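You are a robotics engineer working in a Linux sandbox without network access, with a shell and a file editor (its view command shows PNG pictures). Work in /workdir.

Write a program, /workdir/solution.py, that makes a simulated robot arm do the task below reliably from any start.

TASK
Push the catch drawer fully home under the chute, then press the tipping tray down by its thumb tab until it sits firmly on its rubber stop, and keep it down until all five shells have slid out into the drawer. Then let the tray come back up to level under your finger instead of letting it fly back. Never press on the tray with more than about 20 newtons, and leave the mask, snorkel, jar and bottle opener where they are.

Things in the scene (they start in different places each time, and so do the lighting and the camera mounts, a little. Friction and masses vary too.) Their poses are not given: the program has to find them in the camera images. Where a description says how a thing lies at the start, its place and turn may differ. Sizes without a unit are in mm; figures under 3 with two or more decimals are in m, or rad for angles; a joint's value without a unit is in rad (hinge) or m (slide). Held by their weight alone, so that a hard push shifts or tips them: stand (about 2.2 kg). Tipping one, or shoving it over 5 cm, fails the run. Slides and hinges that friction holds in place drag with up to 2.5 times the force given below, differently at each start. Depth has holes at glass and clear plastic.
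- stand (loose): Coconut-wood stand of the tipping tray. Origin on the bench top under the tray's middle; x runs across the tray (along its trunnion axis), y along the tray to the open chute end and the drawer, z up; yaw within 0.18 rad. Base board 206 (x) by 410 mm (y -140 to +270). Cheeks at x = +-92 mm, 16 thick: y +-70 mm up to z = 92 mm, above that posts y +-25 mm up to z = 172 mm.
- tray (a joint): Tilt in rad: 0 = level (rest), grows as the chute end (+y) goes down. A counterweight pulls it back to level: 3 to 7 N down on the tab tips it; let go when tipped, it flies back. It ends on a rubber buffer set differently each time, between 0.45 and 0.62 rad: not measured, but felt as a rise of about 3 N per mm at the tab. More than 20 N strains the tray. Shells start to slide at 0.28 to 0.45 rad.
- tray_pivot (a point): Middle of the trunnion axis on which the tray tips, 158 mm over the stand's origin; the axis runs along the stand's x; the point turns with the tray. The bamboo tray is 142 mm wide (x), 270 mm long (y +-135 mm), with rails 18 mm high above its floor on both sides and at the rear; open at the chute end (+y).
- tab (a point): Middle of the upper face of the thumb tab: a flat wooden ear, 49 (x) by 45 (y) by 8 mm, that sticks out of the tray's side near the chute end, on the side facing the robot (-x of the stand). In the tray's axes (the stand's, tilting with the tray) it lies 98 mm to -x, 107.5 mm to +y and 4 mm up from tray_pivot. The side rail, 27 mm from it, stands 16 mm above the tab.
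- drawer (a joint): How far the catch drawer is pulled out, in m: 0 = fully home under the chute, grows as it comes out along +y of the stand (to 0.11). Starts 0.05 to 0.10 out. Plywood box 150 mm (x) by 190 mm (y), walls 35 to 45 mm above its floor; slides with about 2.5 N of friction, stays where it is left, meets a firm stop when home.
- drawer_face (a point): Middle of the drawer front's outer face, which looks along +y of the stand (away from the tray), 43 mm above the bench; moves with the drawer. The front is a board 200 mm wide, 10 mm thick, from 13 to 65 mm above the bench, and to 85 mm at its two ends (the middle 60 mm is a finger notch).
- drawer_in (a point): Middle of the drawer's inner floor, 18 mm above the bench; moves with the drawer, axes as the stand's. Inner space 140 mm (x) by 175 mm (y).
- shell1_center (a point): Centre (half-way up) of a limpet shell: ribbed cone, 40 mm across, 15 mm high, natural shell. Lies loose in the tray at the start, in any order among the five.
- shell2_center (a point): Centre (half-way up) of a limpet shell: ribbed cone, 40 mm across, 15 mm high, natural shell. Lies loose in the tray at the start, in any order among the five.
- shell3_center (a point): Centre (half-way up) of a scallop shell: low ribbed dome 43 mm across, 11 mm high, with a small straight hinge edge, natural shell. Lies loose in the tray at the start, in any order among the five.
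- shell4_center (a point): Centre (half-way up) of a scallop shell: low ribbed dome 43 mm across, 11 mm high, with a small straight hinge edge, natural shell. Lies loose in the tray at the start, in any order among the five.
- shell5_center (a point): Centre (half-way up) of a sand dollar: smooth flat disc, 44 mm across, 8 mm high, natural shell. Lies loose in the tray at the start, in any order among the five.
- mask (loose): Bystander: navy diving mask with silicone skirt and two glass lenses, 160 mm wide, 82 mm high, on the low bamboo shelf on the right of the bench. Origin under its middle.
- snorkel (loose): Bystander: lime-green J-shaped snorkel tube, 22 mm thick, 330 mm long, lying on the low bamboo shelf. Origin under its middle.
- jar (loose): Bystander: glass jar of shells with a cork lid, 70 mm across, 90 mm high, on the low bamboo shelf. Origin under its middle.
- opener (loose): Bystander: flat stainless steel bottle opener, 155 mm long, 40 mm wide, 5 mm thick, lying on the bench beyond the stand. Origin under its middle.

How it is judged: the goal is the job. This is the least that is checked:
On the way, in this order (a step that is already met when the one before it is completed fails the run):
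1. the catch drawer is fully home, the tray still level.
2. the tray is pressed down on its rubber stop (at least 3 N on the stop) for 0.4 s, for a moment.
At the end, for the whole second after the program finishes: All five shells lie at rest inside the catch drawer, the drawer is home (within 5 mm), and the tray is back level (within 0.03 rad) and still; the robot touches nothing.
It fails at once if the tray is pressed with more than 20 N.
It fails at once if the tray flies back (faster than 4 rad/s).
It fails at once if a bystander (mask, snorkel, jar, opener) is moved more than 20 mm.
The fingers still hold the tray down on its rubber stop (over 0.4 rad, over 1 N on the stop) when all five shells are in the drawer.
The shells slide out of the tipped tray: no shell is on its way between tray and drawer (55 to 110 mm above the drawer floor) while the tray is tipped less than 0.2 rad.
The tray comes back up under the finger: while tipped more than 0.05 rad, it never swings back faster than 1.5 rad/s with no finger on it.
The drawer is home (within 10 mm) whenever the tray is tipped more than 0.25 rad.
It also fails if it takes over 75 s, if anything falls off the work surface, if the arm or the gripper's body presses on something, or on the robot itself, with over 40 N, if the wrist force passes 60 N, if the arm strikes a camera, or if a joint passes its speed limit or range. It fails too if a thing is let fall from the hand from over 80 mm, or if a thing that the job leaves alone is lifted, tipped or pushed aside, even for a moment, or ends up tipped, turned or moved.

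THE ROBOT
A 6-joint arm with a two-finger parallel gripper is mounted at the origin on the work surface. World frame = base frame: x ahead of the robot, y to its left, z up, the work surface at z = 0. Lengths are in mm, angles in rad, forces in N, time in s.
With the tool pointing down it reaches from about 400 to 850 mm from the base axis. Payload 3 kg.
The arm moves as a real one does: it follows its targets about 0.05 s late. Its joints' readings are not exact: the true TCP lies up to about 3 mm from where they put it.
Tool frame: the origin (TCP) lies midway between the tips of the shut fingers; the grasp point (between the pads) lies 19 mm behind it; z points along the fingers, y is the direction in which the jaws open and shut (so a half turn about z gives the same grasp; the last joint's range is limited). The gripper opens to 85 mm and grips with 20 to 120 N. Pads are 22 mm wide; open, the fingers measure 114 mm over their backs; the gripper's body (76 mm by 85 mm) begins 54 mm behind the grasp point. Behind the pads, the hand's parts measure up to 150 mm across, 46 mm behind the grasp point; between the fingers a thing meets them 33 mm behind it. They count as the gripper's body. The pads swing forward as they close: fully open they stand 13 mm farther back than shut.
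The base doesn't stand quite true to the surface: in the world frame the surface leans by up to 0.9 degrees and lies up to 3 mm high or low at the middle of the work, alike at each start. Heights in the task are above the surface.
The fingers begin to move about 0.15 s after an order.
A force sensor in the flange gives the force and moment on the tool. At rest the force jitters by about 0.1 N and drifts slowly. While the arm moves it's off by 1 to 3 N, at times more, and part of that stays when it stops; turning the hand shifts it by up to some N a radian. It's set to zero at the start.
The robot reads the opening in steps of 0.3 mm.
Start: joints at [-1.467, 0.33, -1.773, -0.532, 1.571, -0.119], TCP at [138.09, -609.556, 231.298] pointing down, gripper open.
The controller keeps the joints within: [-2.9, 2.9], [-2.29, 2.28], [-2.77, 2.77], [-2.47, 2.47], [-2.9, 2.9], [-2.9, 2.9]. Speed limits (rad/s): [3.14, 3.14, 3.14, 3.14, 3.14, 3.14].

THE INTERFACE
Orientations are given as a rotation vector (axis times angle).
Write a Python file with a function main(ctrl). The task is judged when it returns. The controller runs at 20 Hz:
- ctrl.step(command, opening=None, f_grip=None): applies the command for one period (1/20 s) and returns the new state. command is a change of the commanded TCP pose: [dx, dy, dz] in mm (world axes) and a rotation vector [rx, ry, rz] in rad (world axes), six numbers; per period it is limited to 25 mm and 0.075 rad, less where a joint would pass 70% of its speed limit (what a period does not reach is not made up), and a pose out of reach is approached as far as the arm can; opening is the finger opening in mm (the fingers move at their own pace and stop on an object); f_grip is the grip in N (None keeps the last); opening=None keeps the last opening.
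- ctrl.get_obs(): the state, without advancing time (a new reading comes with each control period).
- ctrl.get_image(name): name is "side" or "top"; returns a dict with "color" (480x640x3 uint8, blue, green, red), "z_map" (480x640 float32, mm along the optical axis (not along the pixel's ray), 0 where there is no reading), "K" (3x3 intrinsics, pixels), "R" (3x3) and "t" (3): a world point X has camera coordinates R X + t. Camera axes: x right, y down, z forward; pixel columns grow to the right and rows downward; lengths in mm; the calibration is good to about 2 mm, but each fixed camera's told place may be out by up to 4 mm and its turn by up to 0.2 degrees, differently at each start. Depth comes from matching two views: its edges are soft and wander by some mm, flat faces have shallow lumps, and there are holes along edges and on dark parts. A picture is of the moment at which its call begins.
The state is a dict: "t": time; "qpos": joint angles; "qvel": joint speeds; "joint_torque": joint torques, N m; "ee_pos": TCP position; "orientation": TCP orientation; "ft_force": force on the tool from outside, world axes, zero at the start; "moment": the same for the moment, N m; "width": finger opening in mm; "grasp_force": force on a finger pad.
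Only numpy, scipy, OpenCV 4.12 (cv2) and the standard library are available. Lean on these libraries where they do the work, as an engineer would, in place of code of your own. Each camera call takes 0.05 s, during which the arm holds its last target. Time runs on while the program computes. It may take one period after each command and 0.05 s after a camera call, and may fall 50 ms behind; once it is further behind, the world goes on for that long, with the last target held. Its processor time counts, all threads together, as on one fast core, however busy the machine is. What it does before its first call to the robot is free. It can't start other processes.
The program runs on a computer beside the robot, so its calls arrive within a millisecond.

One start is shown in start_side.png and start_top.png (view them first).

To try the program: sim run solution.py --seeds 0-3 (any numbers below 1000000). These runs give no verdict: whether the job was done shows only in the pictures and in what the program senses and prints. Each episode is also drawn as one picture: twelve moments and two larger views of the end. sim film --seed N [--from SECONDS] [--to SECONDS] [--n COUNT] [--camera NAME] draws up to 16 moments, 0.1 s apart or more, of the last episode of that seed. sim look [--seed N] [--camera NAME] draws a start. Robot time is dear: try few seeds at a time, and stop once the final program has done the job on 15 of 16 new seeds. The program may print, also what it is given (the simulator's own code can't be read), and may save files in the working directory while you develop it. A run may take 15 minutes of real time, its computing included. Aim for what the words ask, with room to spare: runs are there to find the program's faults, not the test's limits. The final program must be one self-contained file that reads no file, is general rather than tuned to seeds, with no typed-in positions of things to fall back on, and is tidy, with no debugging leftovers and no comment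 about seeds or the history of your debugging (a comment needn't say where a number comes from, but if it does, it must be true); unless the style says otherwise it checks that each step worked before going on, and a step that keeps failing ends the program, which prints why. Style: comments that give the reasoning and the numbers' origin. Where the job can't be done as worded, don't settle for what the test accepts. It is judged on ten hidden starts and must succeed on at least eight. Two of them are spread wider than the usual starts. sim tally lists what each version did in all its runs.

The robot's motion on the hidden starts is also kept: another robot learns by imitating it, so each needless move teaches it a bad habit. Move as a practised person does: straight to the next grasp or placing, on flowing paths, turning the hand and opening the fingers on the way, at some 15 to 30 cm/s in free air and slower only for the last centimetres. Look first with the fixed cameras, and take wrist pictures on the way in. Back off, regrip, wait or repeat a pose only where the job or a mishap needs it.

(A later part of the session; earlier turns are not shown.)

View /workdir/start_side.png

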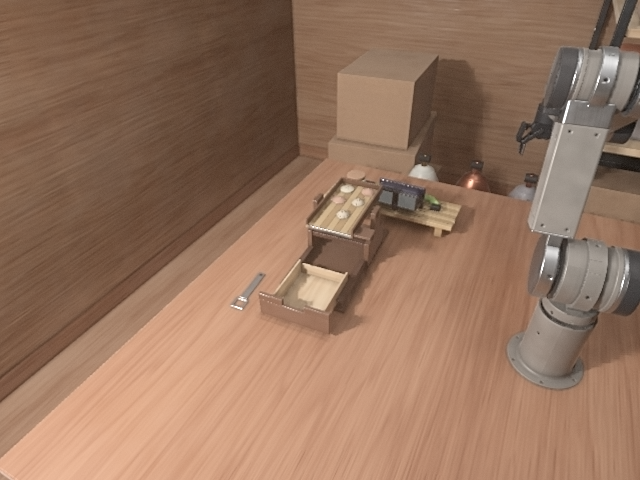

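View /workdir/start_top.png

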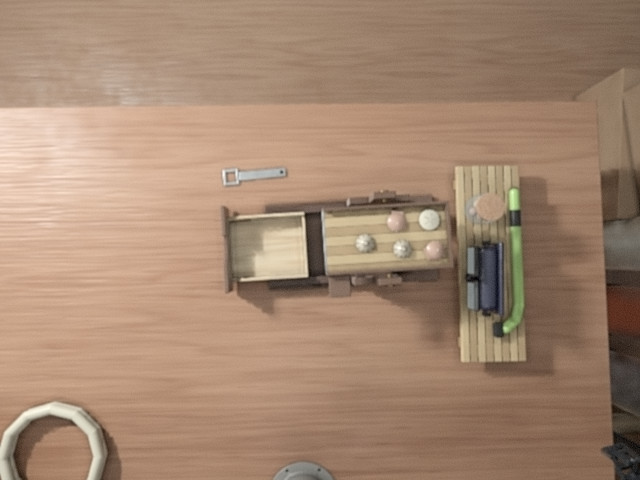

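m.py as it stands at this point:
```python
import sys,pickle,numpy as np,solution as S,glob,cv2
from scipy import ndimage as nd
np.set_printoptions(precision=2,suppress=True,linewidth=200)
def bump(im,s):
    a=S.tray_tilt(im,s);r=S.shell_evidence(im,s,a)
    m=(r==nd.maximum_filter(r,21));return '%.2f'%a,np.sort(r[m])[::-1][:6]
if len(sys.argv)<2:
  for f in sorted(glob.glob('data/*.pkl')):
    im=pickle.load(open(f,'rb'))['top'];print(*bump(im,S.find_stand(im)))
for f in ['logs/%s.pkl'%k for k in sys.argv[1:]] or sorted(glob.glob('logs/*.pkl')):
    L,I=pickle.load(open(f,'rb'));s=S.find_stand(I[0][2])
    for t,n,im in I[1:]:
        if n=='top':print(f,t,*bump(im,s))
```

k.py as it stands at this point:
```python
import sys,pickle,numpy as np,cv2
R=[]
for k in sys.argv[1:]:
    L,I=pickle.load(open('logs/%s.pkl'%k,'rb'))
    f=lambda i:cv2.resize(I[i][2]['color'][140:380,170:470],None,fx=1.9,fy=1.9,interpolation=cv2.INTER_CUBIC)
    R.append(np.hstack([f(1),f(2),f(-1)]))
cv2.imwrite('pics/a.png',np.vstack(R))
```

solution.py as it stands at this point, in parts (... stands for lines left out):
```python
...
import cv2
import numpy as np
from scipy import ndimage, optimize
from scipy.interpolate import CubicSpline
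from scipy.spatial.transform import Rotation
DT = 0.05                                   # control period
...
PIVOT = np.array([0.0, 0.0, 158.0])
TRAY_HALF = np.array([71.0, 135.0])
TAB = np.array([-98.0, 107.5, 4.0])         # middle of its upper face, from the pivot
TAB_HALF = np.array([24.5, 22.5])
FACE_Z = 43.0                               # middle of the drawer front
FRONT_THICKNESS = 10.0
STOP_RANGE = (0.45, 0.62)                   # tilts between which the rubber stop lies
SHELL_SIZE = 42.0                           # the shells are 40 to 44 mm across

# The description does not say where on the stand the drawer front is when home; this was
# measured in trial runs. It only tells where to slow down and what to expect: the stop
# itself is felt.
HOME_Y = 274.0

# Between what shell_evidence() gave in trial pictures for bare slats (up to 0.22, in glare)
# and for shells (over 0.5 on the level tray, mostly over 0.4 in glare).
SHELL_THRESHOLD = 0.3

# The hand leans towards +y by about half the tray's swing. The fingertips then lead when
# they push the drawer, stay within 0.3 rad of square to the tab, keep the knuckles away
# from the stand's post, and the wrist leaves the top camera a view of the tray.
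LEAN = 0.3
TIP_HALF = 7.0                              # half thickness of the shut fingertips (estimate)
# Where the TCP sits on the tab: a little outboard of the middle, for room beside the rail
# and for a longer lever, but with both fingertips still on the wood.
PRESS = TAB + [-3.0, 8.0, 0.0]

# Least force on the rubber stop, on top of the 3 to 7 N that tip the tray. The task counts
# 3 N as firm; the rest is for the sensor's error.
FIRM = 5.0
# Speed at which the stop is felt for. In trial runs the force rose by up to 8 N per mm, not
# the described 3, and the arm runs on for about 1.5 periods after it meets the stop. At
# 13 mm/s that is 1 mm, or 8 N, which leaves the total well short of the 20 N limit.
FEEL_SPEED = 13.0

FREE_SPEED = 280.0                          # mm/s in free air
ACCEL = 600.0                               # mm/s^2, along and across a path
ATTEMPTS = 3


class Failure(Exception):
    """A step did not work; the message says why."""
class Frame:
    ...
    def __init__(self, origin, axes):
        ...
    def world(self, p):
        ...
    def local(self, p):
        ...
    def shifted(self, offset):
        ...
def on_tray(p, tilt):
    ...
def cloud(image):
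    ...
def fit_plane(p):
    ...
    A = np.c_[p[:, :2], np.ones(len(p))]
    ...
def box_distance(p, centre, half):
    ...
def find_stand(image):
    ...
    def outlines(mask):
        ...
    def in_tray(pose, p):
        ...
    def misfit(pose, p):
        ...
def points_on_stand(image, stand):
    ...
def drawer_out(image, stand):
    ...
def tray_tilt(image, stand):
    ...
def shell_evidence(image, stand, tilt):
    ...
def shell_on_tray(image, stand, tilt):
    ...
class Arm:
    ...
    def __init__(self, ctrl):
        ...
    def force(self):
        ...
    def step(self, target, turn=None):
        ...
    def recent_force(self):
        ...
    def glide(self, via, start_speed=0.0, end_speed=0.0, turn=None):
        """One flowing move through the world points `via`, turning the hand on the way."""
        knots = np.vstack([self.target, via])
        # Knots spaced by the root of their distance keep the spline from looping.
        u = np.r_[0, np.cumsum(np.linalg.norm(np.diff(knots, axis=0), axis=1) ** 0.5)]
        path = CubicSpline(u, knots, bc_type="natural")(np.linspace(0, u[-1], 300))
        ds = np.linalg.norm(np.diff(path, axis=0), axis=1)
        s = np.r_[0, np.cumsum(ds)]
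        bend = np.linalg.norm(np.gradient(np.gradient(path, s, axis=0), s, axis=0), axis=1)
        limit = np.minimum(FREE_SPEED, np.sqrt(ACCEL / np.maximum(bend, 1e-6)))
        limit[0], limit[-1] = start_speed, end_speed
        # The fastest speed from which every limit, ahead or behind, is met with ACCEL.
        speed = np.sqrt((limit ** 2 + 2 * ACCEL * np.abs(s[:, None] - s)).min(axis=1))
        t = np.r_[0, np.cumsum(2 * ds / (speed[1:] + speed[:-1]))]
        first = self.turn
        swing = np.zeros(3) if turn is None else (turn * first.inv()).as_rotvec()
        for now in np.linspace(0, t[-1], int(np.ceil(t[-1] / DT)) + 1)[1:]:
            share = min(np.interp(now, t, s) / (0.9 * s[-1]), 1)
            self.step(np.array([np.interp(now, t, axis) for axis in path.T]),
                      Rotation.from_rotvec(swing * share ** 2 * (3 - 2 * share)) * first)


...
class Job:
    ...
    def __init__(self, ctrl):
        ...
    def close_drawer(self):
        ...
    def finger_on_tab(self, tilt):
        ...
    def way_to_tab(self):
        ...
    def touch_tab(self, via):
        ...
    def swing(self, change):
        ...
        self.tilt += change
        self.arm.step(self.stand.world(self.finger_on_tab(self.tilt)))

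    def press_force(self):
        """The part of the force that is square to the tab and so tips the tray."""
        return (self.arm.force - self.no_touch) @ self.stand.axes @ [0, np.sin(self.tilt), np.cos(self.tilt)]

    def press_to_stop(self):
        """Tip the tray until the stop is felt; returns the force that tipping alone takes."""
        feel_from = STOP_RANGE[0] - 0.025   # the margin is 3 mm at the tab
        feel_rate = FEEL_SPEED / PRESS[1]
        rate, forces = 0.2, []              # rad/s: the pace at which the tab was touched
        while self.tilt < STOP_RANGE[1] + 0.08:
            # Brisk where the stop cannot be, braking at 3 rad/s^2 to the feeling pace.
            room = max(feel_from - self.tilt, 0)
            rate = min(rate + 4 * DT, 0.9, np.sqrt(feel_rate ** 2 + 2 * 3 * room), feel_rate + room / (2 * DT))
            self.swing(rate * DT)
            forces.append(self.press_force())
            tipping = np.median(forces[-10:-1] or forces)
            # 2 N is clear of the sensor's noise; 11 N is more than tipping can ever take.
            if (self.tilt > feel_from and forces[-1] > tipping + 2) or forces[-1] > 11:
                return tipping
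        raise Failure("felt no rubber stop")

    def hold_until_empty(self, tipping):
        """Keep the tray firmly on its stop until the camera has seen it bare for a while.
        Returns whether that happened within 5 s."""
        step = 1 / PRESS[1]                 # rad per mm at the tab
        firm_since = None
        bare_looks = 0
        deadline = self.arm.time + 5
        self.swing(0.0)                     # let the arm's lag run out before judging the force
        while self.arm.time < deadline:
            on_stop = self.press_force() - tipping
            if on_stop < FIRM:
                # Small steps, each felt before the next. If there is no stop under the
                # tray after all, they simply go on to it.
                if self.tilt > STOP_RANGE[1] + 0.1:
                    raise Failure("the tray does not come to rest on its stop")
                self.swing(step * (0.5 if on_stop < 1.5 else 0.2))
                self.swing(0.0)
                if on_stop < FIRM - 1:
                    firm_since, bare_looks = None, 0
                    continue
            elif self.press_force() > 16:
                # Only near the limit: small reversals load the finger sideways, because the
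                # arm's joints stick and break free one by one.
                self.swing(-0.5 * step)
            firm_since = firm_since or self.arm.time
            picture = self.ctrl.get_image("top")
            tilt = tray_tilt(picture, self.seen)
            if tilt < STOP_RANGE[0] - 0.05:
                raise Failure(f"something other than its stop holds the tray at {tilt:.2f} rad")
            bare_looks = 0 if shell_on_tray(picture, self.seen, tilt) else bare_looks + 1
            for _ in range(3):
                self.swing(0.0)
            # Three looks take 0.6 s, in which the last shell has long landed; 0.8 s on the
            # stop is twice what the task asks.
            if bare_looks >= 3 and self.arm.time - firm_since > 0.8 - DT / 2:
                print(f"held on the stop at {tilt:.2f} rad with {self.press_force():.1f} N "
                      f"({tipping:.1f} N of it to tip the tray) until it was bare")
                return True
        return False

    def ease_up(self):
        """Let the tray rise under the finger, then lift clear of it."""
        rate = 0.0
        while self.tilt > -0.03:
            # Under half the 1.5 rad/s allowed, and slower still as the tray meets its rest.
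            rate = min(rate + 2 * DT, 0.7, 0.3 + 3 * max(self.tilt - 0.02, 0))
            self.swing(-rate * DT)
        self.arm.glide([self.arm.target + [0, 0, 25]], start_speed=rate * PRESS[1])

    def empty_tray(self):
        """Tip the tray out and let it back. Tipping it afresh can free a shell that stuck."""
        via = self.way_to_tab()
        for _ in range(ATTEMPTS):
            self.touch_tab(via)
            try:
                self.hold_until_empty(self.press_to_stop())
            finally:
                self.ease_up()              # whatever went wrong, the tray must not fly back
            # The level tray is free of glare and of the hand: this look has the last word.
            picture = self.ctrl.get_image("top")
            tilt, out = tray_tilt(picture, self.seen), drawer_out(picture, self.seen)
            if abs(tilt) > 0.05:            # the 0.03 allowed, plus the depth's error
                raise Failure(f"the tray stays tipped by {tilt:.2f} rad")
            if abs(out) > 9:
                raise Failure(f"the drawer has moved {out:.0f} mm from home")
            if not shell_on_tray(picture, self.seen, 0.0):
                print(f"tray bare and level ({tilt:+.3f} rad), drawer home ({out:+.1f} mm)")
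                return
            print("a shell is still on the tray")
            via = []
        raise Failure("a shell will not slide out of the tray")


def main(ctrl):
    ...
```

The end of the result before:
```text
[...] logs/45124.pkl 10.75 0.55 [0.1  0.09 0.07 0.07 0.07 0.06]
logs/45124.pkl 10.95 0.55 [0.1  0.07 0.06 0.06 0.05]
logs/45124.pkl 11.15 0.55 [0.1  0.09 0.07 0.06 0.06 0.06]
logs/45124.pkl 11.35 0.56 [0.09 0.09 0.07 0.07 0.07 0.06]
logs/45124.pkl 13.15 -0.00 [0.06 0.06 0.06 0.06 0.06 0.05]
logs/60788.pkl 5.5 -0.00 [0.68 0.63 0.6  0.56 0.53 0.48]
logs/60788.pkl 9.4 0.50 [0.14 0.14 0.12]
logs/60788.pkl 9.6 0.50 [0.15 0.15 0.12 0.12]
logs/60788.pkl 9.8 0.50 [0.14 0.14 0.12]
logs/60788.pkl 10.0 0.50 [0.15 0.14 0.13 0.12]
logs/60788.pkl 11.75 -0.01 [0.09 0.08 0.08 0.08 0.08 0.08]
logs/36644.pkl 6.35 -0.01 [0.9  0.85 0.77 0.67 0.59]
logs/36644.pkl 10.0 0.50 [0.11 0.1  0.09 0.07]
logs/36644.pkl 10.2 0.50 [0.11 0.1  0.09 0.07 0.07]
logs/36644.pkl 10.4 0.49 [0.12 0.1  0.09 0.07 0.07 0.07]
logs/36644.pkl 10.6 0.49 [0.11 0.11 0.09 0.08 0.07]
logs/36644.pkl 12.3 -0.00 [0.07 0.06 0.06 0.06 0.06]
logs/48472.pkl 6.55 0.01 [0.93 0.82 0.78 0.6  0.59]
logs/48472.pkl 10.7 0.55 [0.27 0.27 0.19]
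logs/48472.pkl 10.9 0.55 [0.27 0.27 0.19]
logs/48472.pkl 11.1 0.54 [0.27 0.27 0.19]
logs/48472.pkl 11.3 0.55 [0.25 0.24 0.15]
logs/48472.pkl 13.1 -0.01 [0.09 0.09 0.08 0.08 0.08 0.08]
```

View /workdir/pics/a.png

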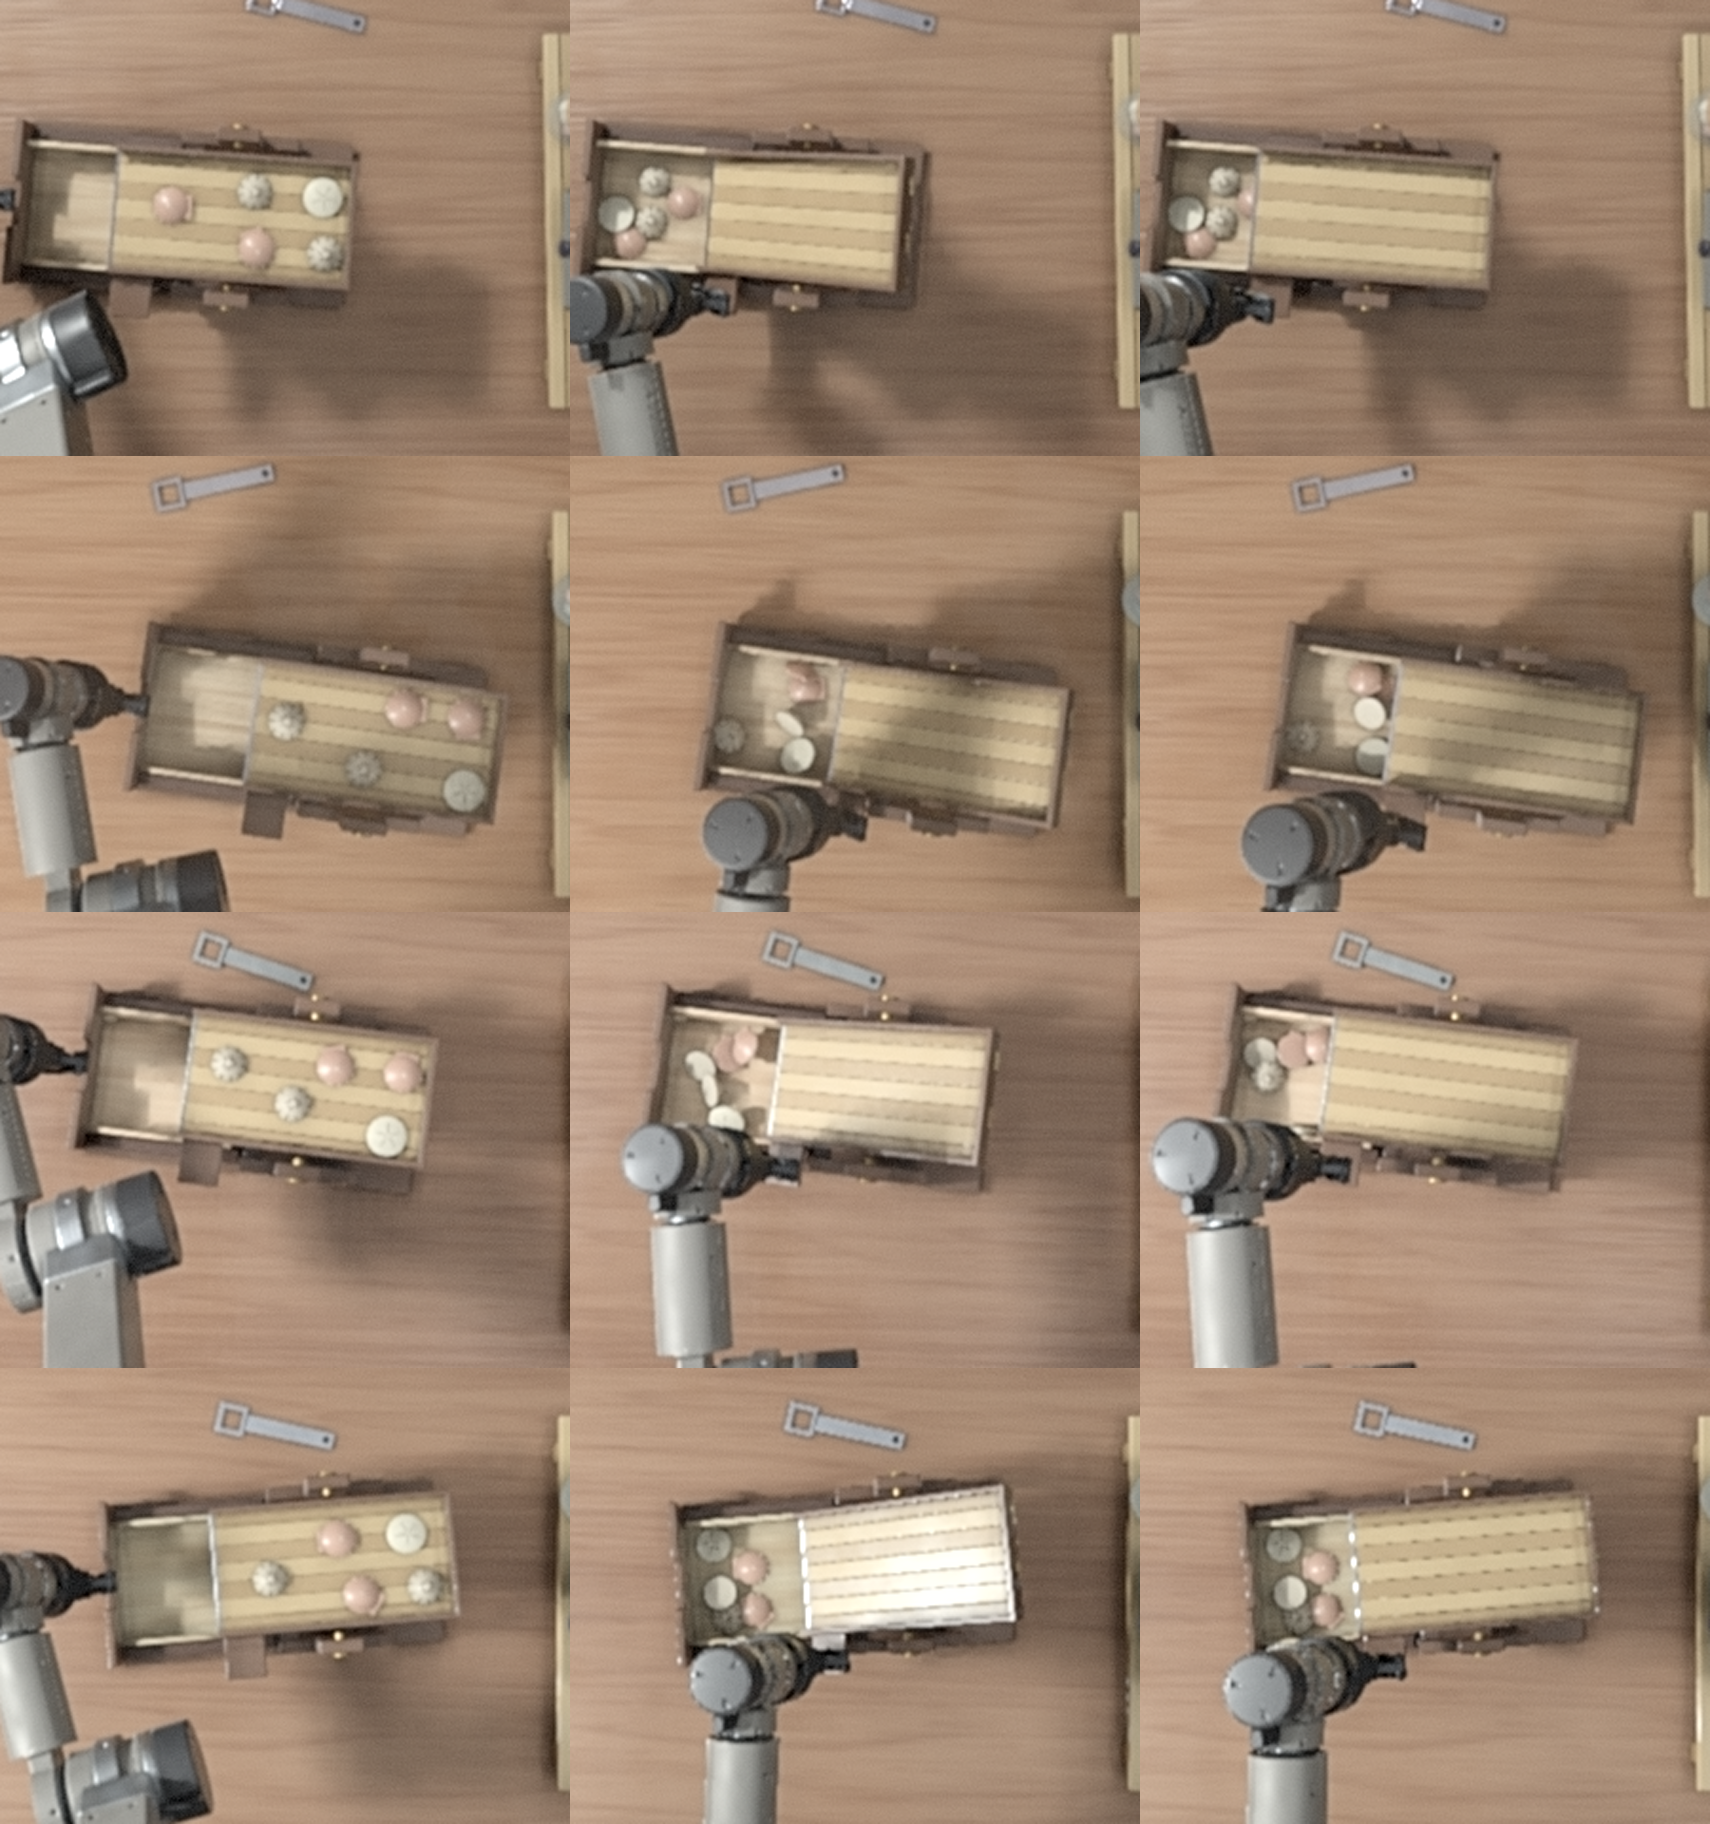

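```bash
cd /workdir; cat > c.py <<'E'
import sys,pickle,numpy as np,solution as S,glob
np.set_printoptions(precision=1,suppress=True,linewidth=200)
for k in sys.argv[1:]:
    L,I=pickle.load(open('logs/%s.pkl'%k,'rb'));s=S.find_stand(I[0][2])
    t=np.array([o['t'] for c,o in L]);P=s.local(np.array([o['ee_pos'] for c,o in L]));F=np.array([o['ft_force'] for c,o in L])@s.axes
    i0=np.searchsorted(t,I[1][0]-1e-3);dy=P[i0,1]-S.HOME_Y-6.69
    j=[i for i in range(i0+25,len(t)) if P[i,1]<130 and P[i,2]<185 and F[i,2]-np.median(F[i-10:i-2,2])>2][0]
    z=np.median(F[j-10:j-2],axis=0);dz=(P[j,2]+P[j-1,2])/2-S.Job.finger_on_tab(None,0)[2]
    h=np.searchsorted(t,I[-2][0]-1e-3);A=np.linspace(0,.7,701);arc=np.array([S.Job.finger_on_tab(None,a) for a in A])
    al=lambda p:A[np.argmin(np.linalg.norm((arc+[0,dy,dz]-p)[:,1:],axis=1))]
    a=al(P[h]);seen=np.mean([S.tray_tilt(im,s) for tt,n,im in I[-4:-1]]);lev=np.mean([S.tray_tilt(I[i][2],s) for i in(0,1,-1)])
    Fn=(F-z)@[0,np.sin(a),np.cos(a)];mag=np.linalg.norm(F-z,axis=1)
    k0=j+np.argmax(Fn[j:]>8.2)
    print(k,'model %.3f seen %.3f level %.3f dy %.1f'%(a,seen,lev,dy),'t_hit',t[k0],Fn[k0-2:k0+6],'mag',mag[k0:h].max().round(1),'release',mag[h:h+9])
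E
python3 c.py 45124 60788 36644 48472 32277 49860
```

```text
45124 model 0.568 seen 0.556 level -0.005 dy 0.4 t_hit 10.7 [ 4.4  5.2  9.2 12.  12.3 11.9 12.2 12.2] mag 13.0 release [12.7 12.7 12.4 12.4 12.8 12.6 13.5 11.4  7.8]
60788 model 0.523 seen 0.497 level -0.001 dy 3.9 t_hit 9.35 [ 4.7  6.3 10.5 12.8 12.4 12.5 12.5 12.5] mag 13.0 release [12.5 12.7 12.6 12.7 12.6 12.7  9.2  6.8  4.9]
36644 model 0.506 seen 0.495 level -0.006 dy 1.7 t_hit 9.95 [ 5.4  5.9 10.4 12.3 11.5 11.1 11.3 11.4] mag 12.6 release [11.2 11.2 11.3 11.2 11.4 11.6 11.4 13.   9.3]
48472 model 0.570 seen 0.546 level -0.000 dy 1.5 t_hit 10.65 [ 4.8  6.3 10.9 13.6 13.7 13.5 13.4 13.5] mag 14.1 release [13.8 13.9 13.8 13.7 13.8 13.7  9.8  6.2  5.4]
32277 model 0.575 seen 0.554 level 0.004 dy 0.7 t_hit 9.6 [ 4.8  5.4 13.3 14.7 15.1 14.9 14.8 14.5] mag 16.4 release [14.5 12.  11.2  7.8  4.8  3.4  4.7  4.6  5.1]
49860 model 0.547 seen 0.527 level -0.005 dy 1.3 t_hit 9.6333 [ 5.4  4.8 11.3 14.8 14.6 14.6 14.5 14.6] mag 14.9 release [11.2 10.   8.2  6.   4.8  3.5  4.6  5.   4.6]
```

```bash
cd /workdir; python3 - <<'E'
s=open('solution.py').read()
s=s.replace('''(up to 0.22, in glare)
# and for shells (over 0.5 on the level tray, mostly over 0.4 in glare).
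SHELL_THRESHOLD = 0.3''','''(up to 0.27, in glare)
# and for shells (over 0.5 on the level tray, mostly over 0.4 in glare).
SHELL_THRESHOLD = 0.35''')
a=s.index('# Speed at which the stop');b=s.index('FREE_SPEED')
s=s[:a]+'''# The stop is met as fast as the force allows, because the shells are sliding by then and
# the tray should be seated before the last one is out. In trial runs the force rose by
# about 5 N per mm of commanded travel (the description says 3), and the finger went on for
# up to 1.8 periods: one until the next reading, the rest through the arm's lag.
STOP_STIFFNESS = 5.2
OVERRUN = 1.8 * DT
STOP_FELT = 2.0                             # a rise that is clear of the sensor's noise
WORST_PRESS = 16.5                          # what the speed is chosen for; the limit is 20

'''+s[b:]
a=s.index('    def press_to_stop');b=s.index('    def empty_tray')
s=s[:a]+'''    def press_to_stop(self):
        """Tip the tray until the stop is felt; returns the force that tipping alone takes."""
        rate = 0.2                          # rad/s: the pace at which the tab was touched
        tipping = 7.0                       # the most it can be, until it has been measured
        forces = []
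        while self.tilt < STOP_RANGE[1] + 0.08:
            # About 20 mm/s with the usual 5 N to tip the tray, less with a heavier one.
            feel_rate = np.clip((WORST_PRESS - tipping - STOP_FELT) / (STOP_STIFFNESS * OVERRUN), 10, 21) / PRESS[1]
            # Brisk where the stop cannot be, braking at 3 rad/s^2 to the feeling pace. The
            # tray trails the commanded tilt by 0.02 rad or so, which is the margin.
            room = max(STOP_RANGE[0] - self.tilt, 0)
            rate = min(rate + 4 * DT, 0.9, np.sqrt(feel_rate ** 2 + 2 * 3 * room), feel_rate + room / (2 * DT))
            self.swing(rate * DT)
            forces.append(self.press_force())
            tipping = np.median(forces[-10:-1] or forces)
            rise = forces[-1] - tipping
            # 11 N is more than tipping can ever take, whatever the tilt is thought to be.
            if (rise > STOP_FELT and self.tilt > STOP_RANGE[0] - 0.05) or forces[-1] > 11:
                # If it is firm already, take back the travel that the lagging arm has yet to
                # make. A rise that has gone a period later was noise.
                self.swing(-0.7 * rate * DT if rise > FIRM else 0.0)
                if self.press_force() - tipping > STOP_FELT:
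                    return tipping
        raise Failure("felt no rubber stop")

    def hold_until_empty(self, tipping):
        """Keep the tray firmly on its stop until the camera has seen it bare for a while,
        or for 5 s if a shell sticks."""
        deadline = self.arm.time + 5
        bare_looks = 0
        while self.arm.time < deadline:
            on_stop = self.press_force() - tipping
            if on_stop < FIRM:
                if self.tilt > STOP_RANGE[1] + 0.1:
                    raise Failure("the tray does not come to rest on its stop")
                # About 1 N more, and a period to feel it. The finger never backs off here:
                # small reversals load it sideways, as the joints break free one by one.
                self.swing(1 / STOP_STIFFNESS / PRESS[1])
                self.swing(0.0)
                if on_stop < FIRM - 1:
                    bare_looks = 0
                    continue
            picture = self.ctrl.get_image("top")
            tilt = tray_tilt(picture, self.seen)
            if tilt < STOP_RANGE[0] - 0.05:
                raise Failure(f"something other than its stop holds the tray at {tilt:.2f} rad")
            bare_looks = 0 if shell_on_tray(picture, self.seen, tilt) else bare_looks + 1
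            for _ in range(3):
                self.swing(0.0)
            # Four looks take 0.8 s: twice the time asked for on the stop, and ample for the
            # last shell to drop from the lip and land.
            if bare_looks == 4:
                print(f"held on the stop at {tilt:.2f} rad with {self.press_force():.1f} N "
                      f"({tipping:.1f} N of it to tip the tray) until it was bare")
                return

    def ease_up(self):
        """Let the tray rise under the finger, then lift clear of it."""
        rate = 0.4                          # a decided start frees all the joints at once
        while self.tilt > -0.03:
            # Under half the 1.5 rad/s allowed, and slower still as the tray meets its rest.
            rate = min(rate + 1.0 * DT, 0.7, 0.3 + 3 * max(self.tilt - 0.02, 0))
            self.swing(-rate * DT)
        self.arm.glide([self.arm.target + [0, 0, 25]], start_speed=rate * PRESS[1])

'''+s[b:]
open('solution.py','w').write(s)
E
cat solution.py wrap.py > dev.py; sim run dev.py --seeds 9-12 | tee o.txt; K=$(awk '/ log /{print $2}' o.txt); python3 c.py $K; python3 m.py $K;  python3 k.py $K
```

View /workdir/pics/a.png

```text
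seed 9: ran (14.1 s)
  peaks (forces smoothed over 0.04 s; joint_speed as a share of its limit): {'wrist_N': 15.13, 'joint_speed': 0.24}
  printed:
    drawer pushed in 75 mm to its stop, seen -3.0 mm from home
    tab felt -4.3 mm from its expected height
    held on the stop at 0.54 rad with 14.6 N (4.7 N of it to tip the tray) until it was bare
    tray bare and level (+0.001 rad), drawer home (-4.1 mm)
    log 36060
seed 10: ran (13.65 s)
  peaks (forces smoothed over 0.04 s; joint_speed as a share of its limit): {'wrist_N': 13.73, 'joint_speed': 0.22}
  printed:
    drawer pushed in 76 mm to its stop, seen +1.5 mm from home
    tab felt +3.8 mm from its expected height
    held on the stop at 0.58 rad with 13.0 N (4.6 N of it to tip the tray) until it was bare
    tray bare and level (+0.003 rad), drawer home (+1.6 mm)
    log 8488
seed 11: ran (12.25 s)
  peaks (forces smoothed over 0.04 s; joint_speed as a share of its limit): {'wrist_N': 17.12, 'joint_speed': 0.26}
  printed:
    drawer pushed in 57 mm to its stop, seen -0.5 mm from home
    tab felt -0.4 mm from its expected height
    held on the stop at 0.50 rad with 16.6 N (4.8 N of it to tip the tray) until it was bare
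    tray bare and level (+0.008 rad), drawer home (-0.7 mm)
    log 21936
seed 12: ran (14.1 s)
  peaks (forces smoothed over 0.04 s; joint_speed as a share of its limit): {'wrist_N': 14.15, 'joint_speed': 0.25}
  printed:
    drawer pushed in 66 mm to its stop, seen -1.0 mm from home
    tab felt +5.2 mm from its expected height
    held on the stop at 0.58 rad with 13.2 N (5.0 N of it to tip the tray) until it was bare
    tray bare and level (-0.002 rad), drawer home (-3.0 mm)
    log 32989
seed 9 drawn, picture: /workdir/pics/film_20_9.png
seed 10 drawn, picture: /workdir/pics/film_20_10.png
seed 11 drawn, picture: /workdir/pics/film_20_11.png
seed 12 drawn, picture: /workdir/pics/film_20_12.png
4 run
36060 model 0.559 seen 0.540 level 0.011 dy -3.1 t_hit 10.4 [ 4.4  4.3 11.9 14.4 14.2 14.3 14.1 14.3] mag 15.3 release [15.3 15.1 14.9 15.1 15.  10.8  7.1  3.3  4. ]
8488 model 0.597 seen 0.588 level 0.014 dy 0.1 t_hit 9.95 [ 5.1  7.3 12.6 12.7 12.8 12.7 12.6 12.9] mag 14.2 release [14.1 14.  14.  14.1 14.1  7.2  4.2  4.8  4.3]
21936 model 0.510 seen 0.494 level 0.013 dy 5.3 t_hit 8.6 [ 4.1  6.3 14.9 17.  16.3 16.4 16.1 16.4] mag 18.4 release [16.3 16.3 16.5 16.3 12.   8.   5.   5.2  4.8]
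32989 model 0.590 seen 0.582 level 0.005 dy -3.3 t_hit 10.4 [ 4.6  7.7 12.9 13.1 13.1 13.  13.3 13. ] mag 14.7 release [14.4 14.4 14.3 14.2 14.4 12.8  6.6  4.3  4.4]
logs/36060.pkl 6.6 0.02 [0.95 0.93 0.93 0.82 0.73 0.64]
logs/36060.pkl 10.45 0.55 [0.1  0.1  0.1  0.09 0.08]
logs/36060.pkl 10.65 0.54 [0.1  0.1  0.1  0.1  0.09 0.07]
logs/36060.pkl 10.85 0.55 [0.1  0.1  0.1  0.1  0.09]
logs/36060.pkl 11.05 0.54 [0.07 0.07 0.07 0.06 0.06 0.06]
logs/36060.pkl 12.75 0.00 [0.11 0.11 0.11 0.11 0.1  0.1 ]
logs/8488.pkl 6.25 0.02 [0.92 0.9  0.86 0.85 0.68 0.67]
logs/8488.pkl 9.95 0.59 [0.08 0.08 0.08 0.08 0.07 0.07]
logs/8488.pkl 10.15 0.59 [0.09 0.08 0.07 0.07 0.07 0.07]
logs/8488.pkl 10.35 0.59 [0.09 0.08 0.08 0.07 0.07]
logs/8488.pkl 10.55 0.58 [0.09 0.08 0.07 0.07 0.07 0.07]
logs/8488.pkl 12.3 0.00 [0.08 0.07 0.07 0.06 0.06 0.06]
logs/21936.pkl 5.2 0.01 [0.91 0.88 0.82 0.68 0.66 0.63]
logs/21936.pkl 8.65 0.49 [0.3  0.19 0.16 0.1  0.09]
logs/21936.pkl 8.85 0.50 [0.16 0.1  0.1 ]
logs/21936.pkl 9.05 0.49 [0.16 0.1  0.09]
logs/21936.pkl 9.25 0.50 [0.16 0.11 0.1  0.1 ]
logs/21936.pkl 10.9 0.01 [0.09 0.08 0.08 0.08 0.08 0.08]
logs/32989.pkl 6.75 0.00 [0.66 0.65 0.64 0.62 0.62]
logs/32989.pkl 10.4 0.58 [0.08 0.08 0.07 0.07 0.07 0.06]
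logs/32989.pkl 10.6 0.58 [0.08 0.08 0.07 0.07 0.07 0.07]
logs/32989.pkl 10.8 0.58 [0.08 0.08 0.07 0.07 0.06]
logs/32989.pkl 11.0 0.58 [0.08 0.08 0.07 0.07]
logs/32989.pkl 12.75 -0.00 [0.08 0.08 0.08 0.07]
```

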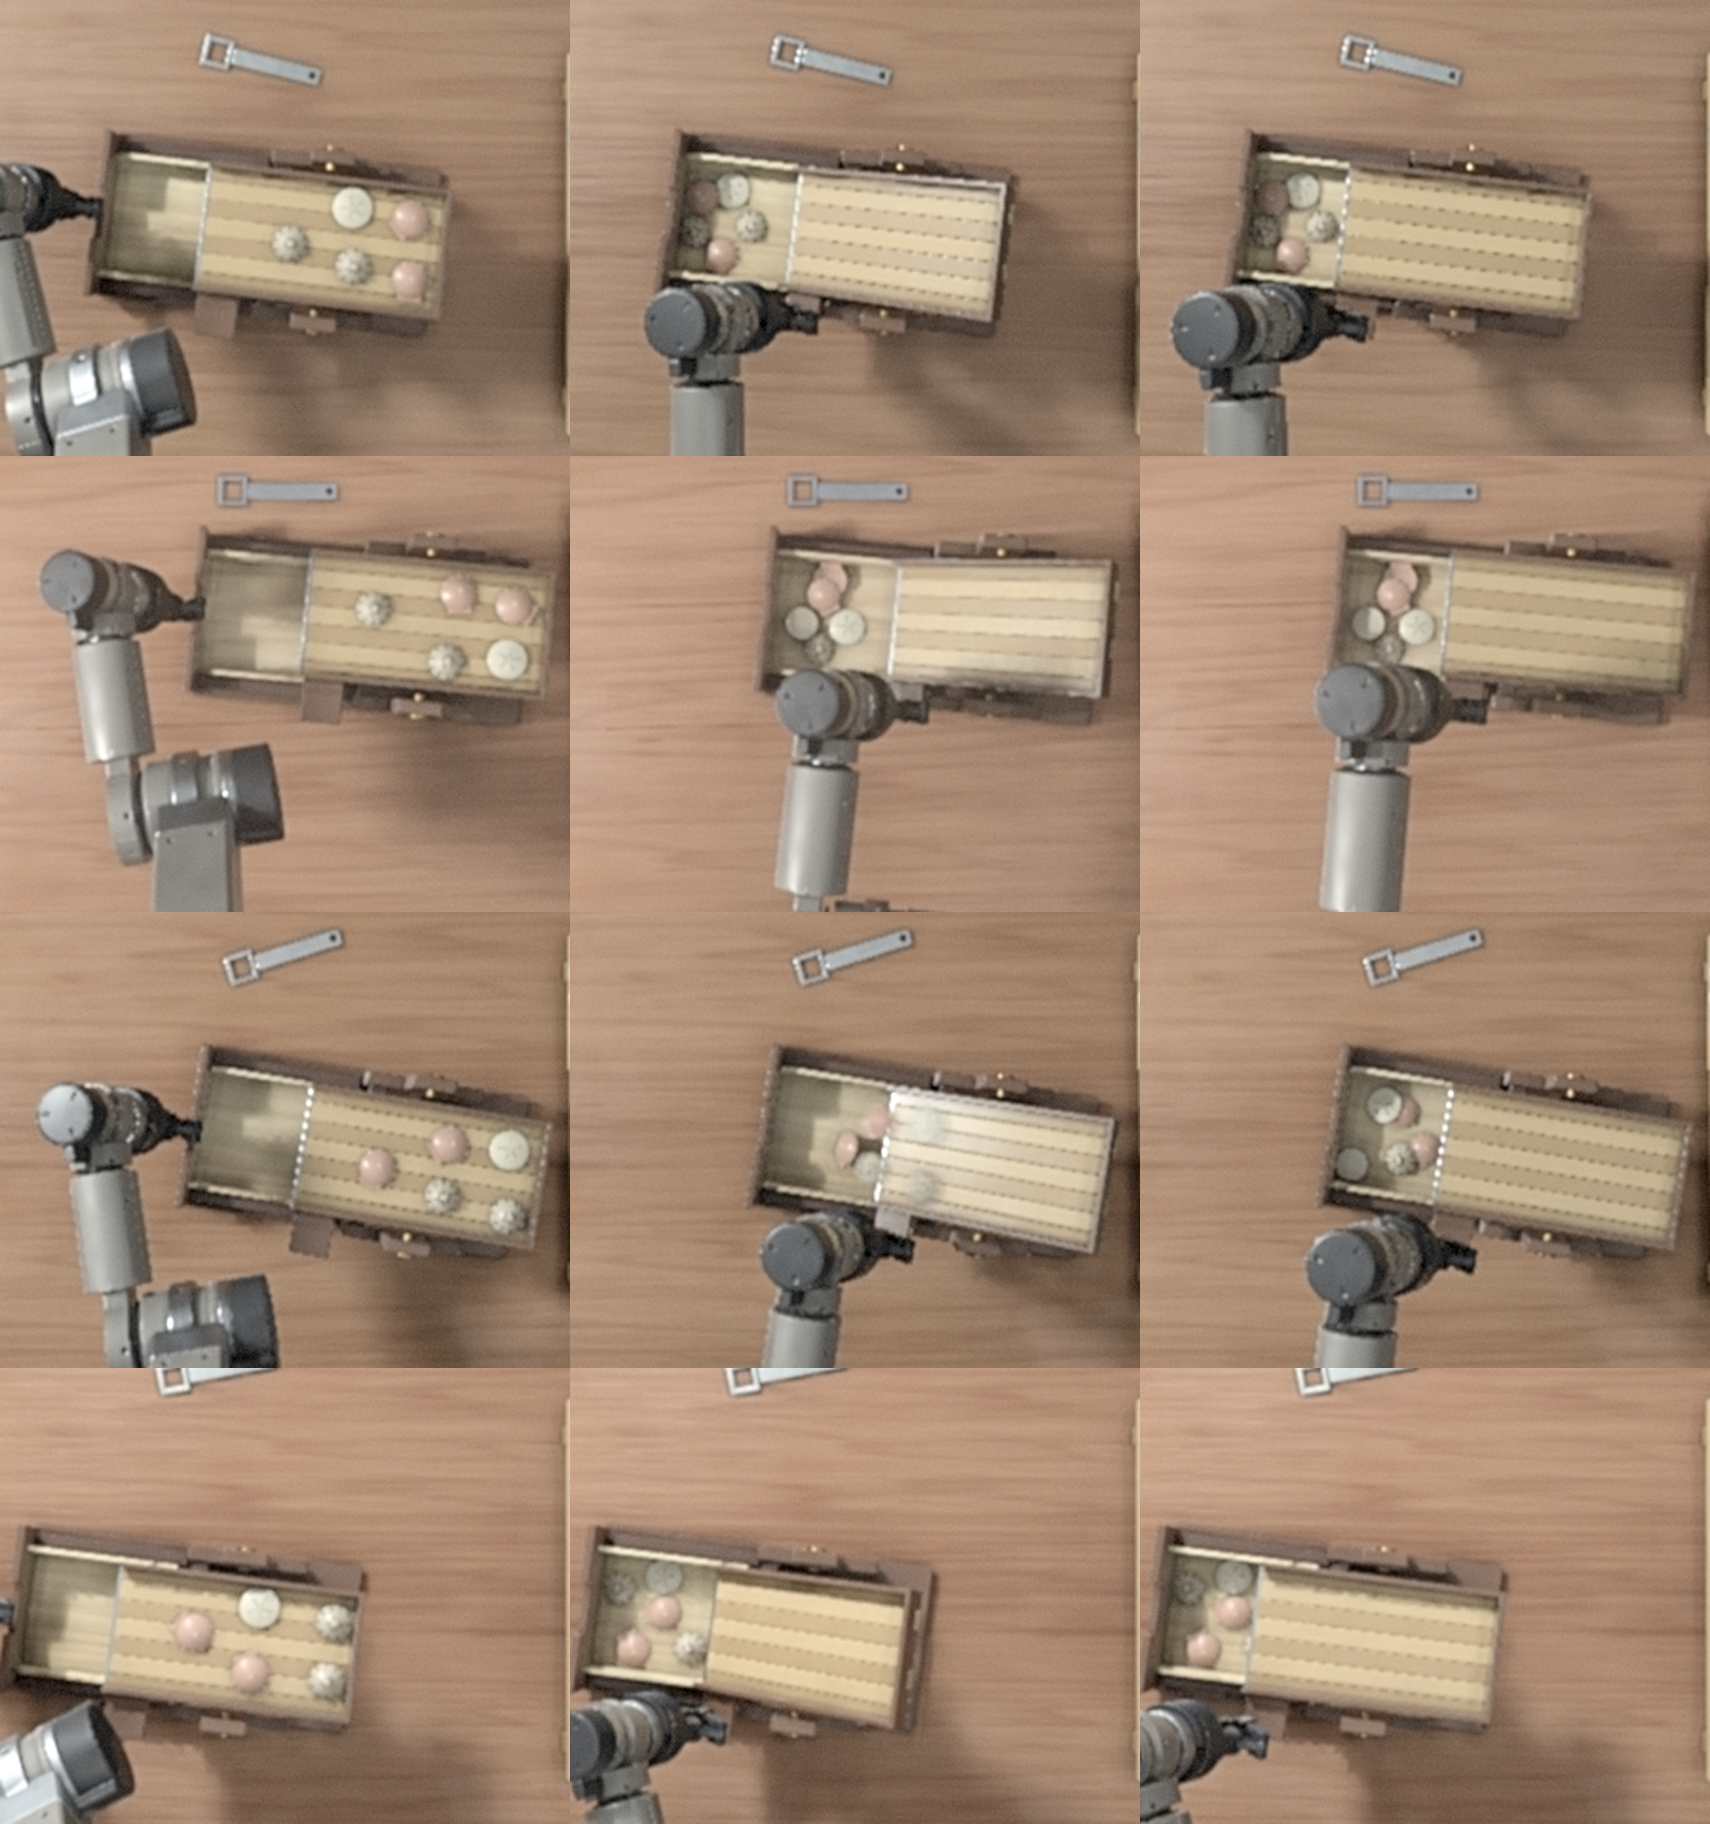

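```bash
cd /workdir; cat > kin.py <<'E'
import pickle,glob,numpy as np,solution as S
from scipy.spatial.transform import Rotation as Ro
Q=[];P=[];Z=[]
for f in glob.glob('logs/*.pkl'):
    L,I=pickle.load(open(f,'rb'));s=S.find_stand(I[0][2]);q=np.array([o['qpos'] for c,o in L])
    print(s.origin.round(),s.axes[1,0].round(2),round(S.drawer_out(I[0][2],s)),'q3',q[:,2].min().round(2),q[:,2].max().round(2),'q4',q[:,3].min().round(2))
    for c,o in L[::5]:Q.append(o['qpos']);P.append(o['ee_pos']);Z.append(Ro.from_rotvec(o['orientation']).as_matrix()[:,2])
Q,P,Z=map(np.array,(Q,P,Z))
a2=Q[:,1];a3=a2-Q[:,2];a4=a3+Q[:,3];c,s=np.cos(Q[:,0]),np.sin(Q[:,0])
v=lambda a:np.c_[np.sin(a)*c,np.sin(a)*s,np.cos(a)]
B=[np.tile([0,0,1.],(len(Q),1)),v(a2),v(a3),v(a4),np.c_[-s,c,0*s],Z,np.c_[c,s,0*s]]
A=np.stack([b.ravel() for b in B],1);x=np.linalg.lstsq(A,P.ravel(),rcond=None)[0];print(x.round(1),abs(A@x-P.ravel()).max())
def ext(p,z):
    w=p-x[5]*z;r=np.sqrt(w[0]**2+w[1]**2-x[4]**2);q1=np.arctan2(w[1],w[0])-np.arctan2(x[4],r)
    zr=z[0]*np.cos(q1)+z[1]*np.sin(q1);d=np.array([-z[2],zr]);d/=np.linalg.norm(d)
    e=np.array([r-x[6],w[2]-x[0]])-x[3]*d;D=np.linalg.norm(e)
    return round(D),np.arccos(np.clip((D*D-x[1]**2-x[2]**2)/(2*x[1]*x[2]),-1,1)).round(2)
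print('max',x[1]+x[2])
for X,Y,yaw in((615,30,-.18),(640,60,-.25),(670,90,-.3),(480,-200,.18),(450,-230,.25),(450,-110,0)):
    R=Ro.from_euler('z',yaw);z=R.apply([0,-np.sin(.3),-np.cos(.3)])
    print(X,Y,yaw,ext(R.apply([0,281+110+28,60])+[X,Y,0],z),ext(R.apply([-101,100,95])+[X,Y,0],z),ext(R.apply([-101,115,190])+[X,Y,0],z))
E
python3 kin.py
```

```text
[485.  26.  -5.] -0.12 66 q3 -2.48 -1.59 q4 -1.01
[563. -86.   4.] -0.17 86 q3 -2.33 -1.45 q4 -1.02
[ 511. -148.   -5.] -0.16 78 q3 -2.53 -1.77 q4 -1.24
[550. -74.   4.] -0.11 75 q3 -2.41 -1.6 q4 -1.11
[ 502. -153.   -2.] -0.14 63 q3 -2.58 -1.77 q4 -1.26
[553.   8.   1.] -0.08 50 q3 -2.33 -1.5 q4 -1.0
[610. -50.  -4.] -0.1 64 q3 -2.2 -1.38 q4 -0.98
[ 608. -175.   -6.] -0.13 76 q3 -2.25 -1.56 q4 -1.14
[ 497. -181.   -1.] -0.17 57 q3 -2.57 -1.77 q4 -1.26
[585. -93.  -6.] 0.09 95 q3 -2.44 -1.77 q4 -1.3
[ 611. -139.   -3.] 0.13 61 q3 -2.39 -1.77 q4 -1.34
[544. -59.  -1.] -0.16 79 q3 -2.37 -1.51 q4 -1.03
[275.5 361.9 314.8 232.   74.2 226.9   0. ] 9.094947017729282e-13
max 676.7399999999997
615 30 -0.18 (638, np.float64(0.68)) (357, np.float64(2.04)) (394, np.float64(1.91))
640 60 -0.25 (699, np.float64(0.0)) (406, np.float64(1.86)) (443, np.float64(1.72))
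670 90 -0.3 (757, np.float64(0.0)) (457, np.float64(1.67)) (492, np.float64(1.52))
480 -200 0.18 (245, np.float64(2.41)) (118, np.float64(2.82)) (149, np.float64(2.72))
450 -230 0.25 (171, np.float64(2.65)) (90, np.float64(2.91)) (117, np.float64(2.82))
450 -110 0 (355, np.float64(2.04)) (118, np.float64(2.82)) (175, np.float64(2.64))
```

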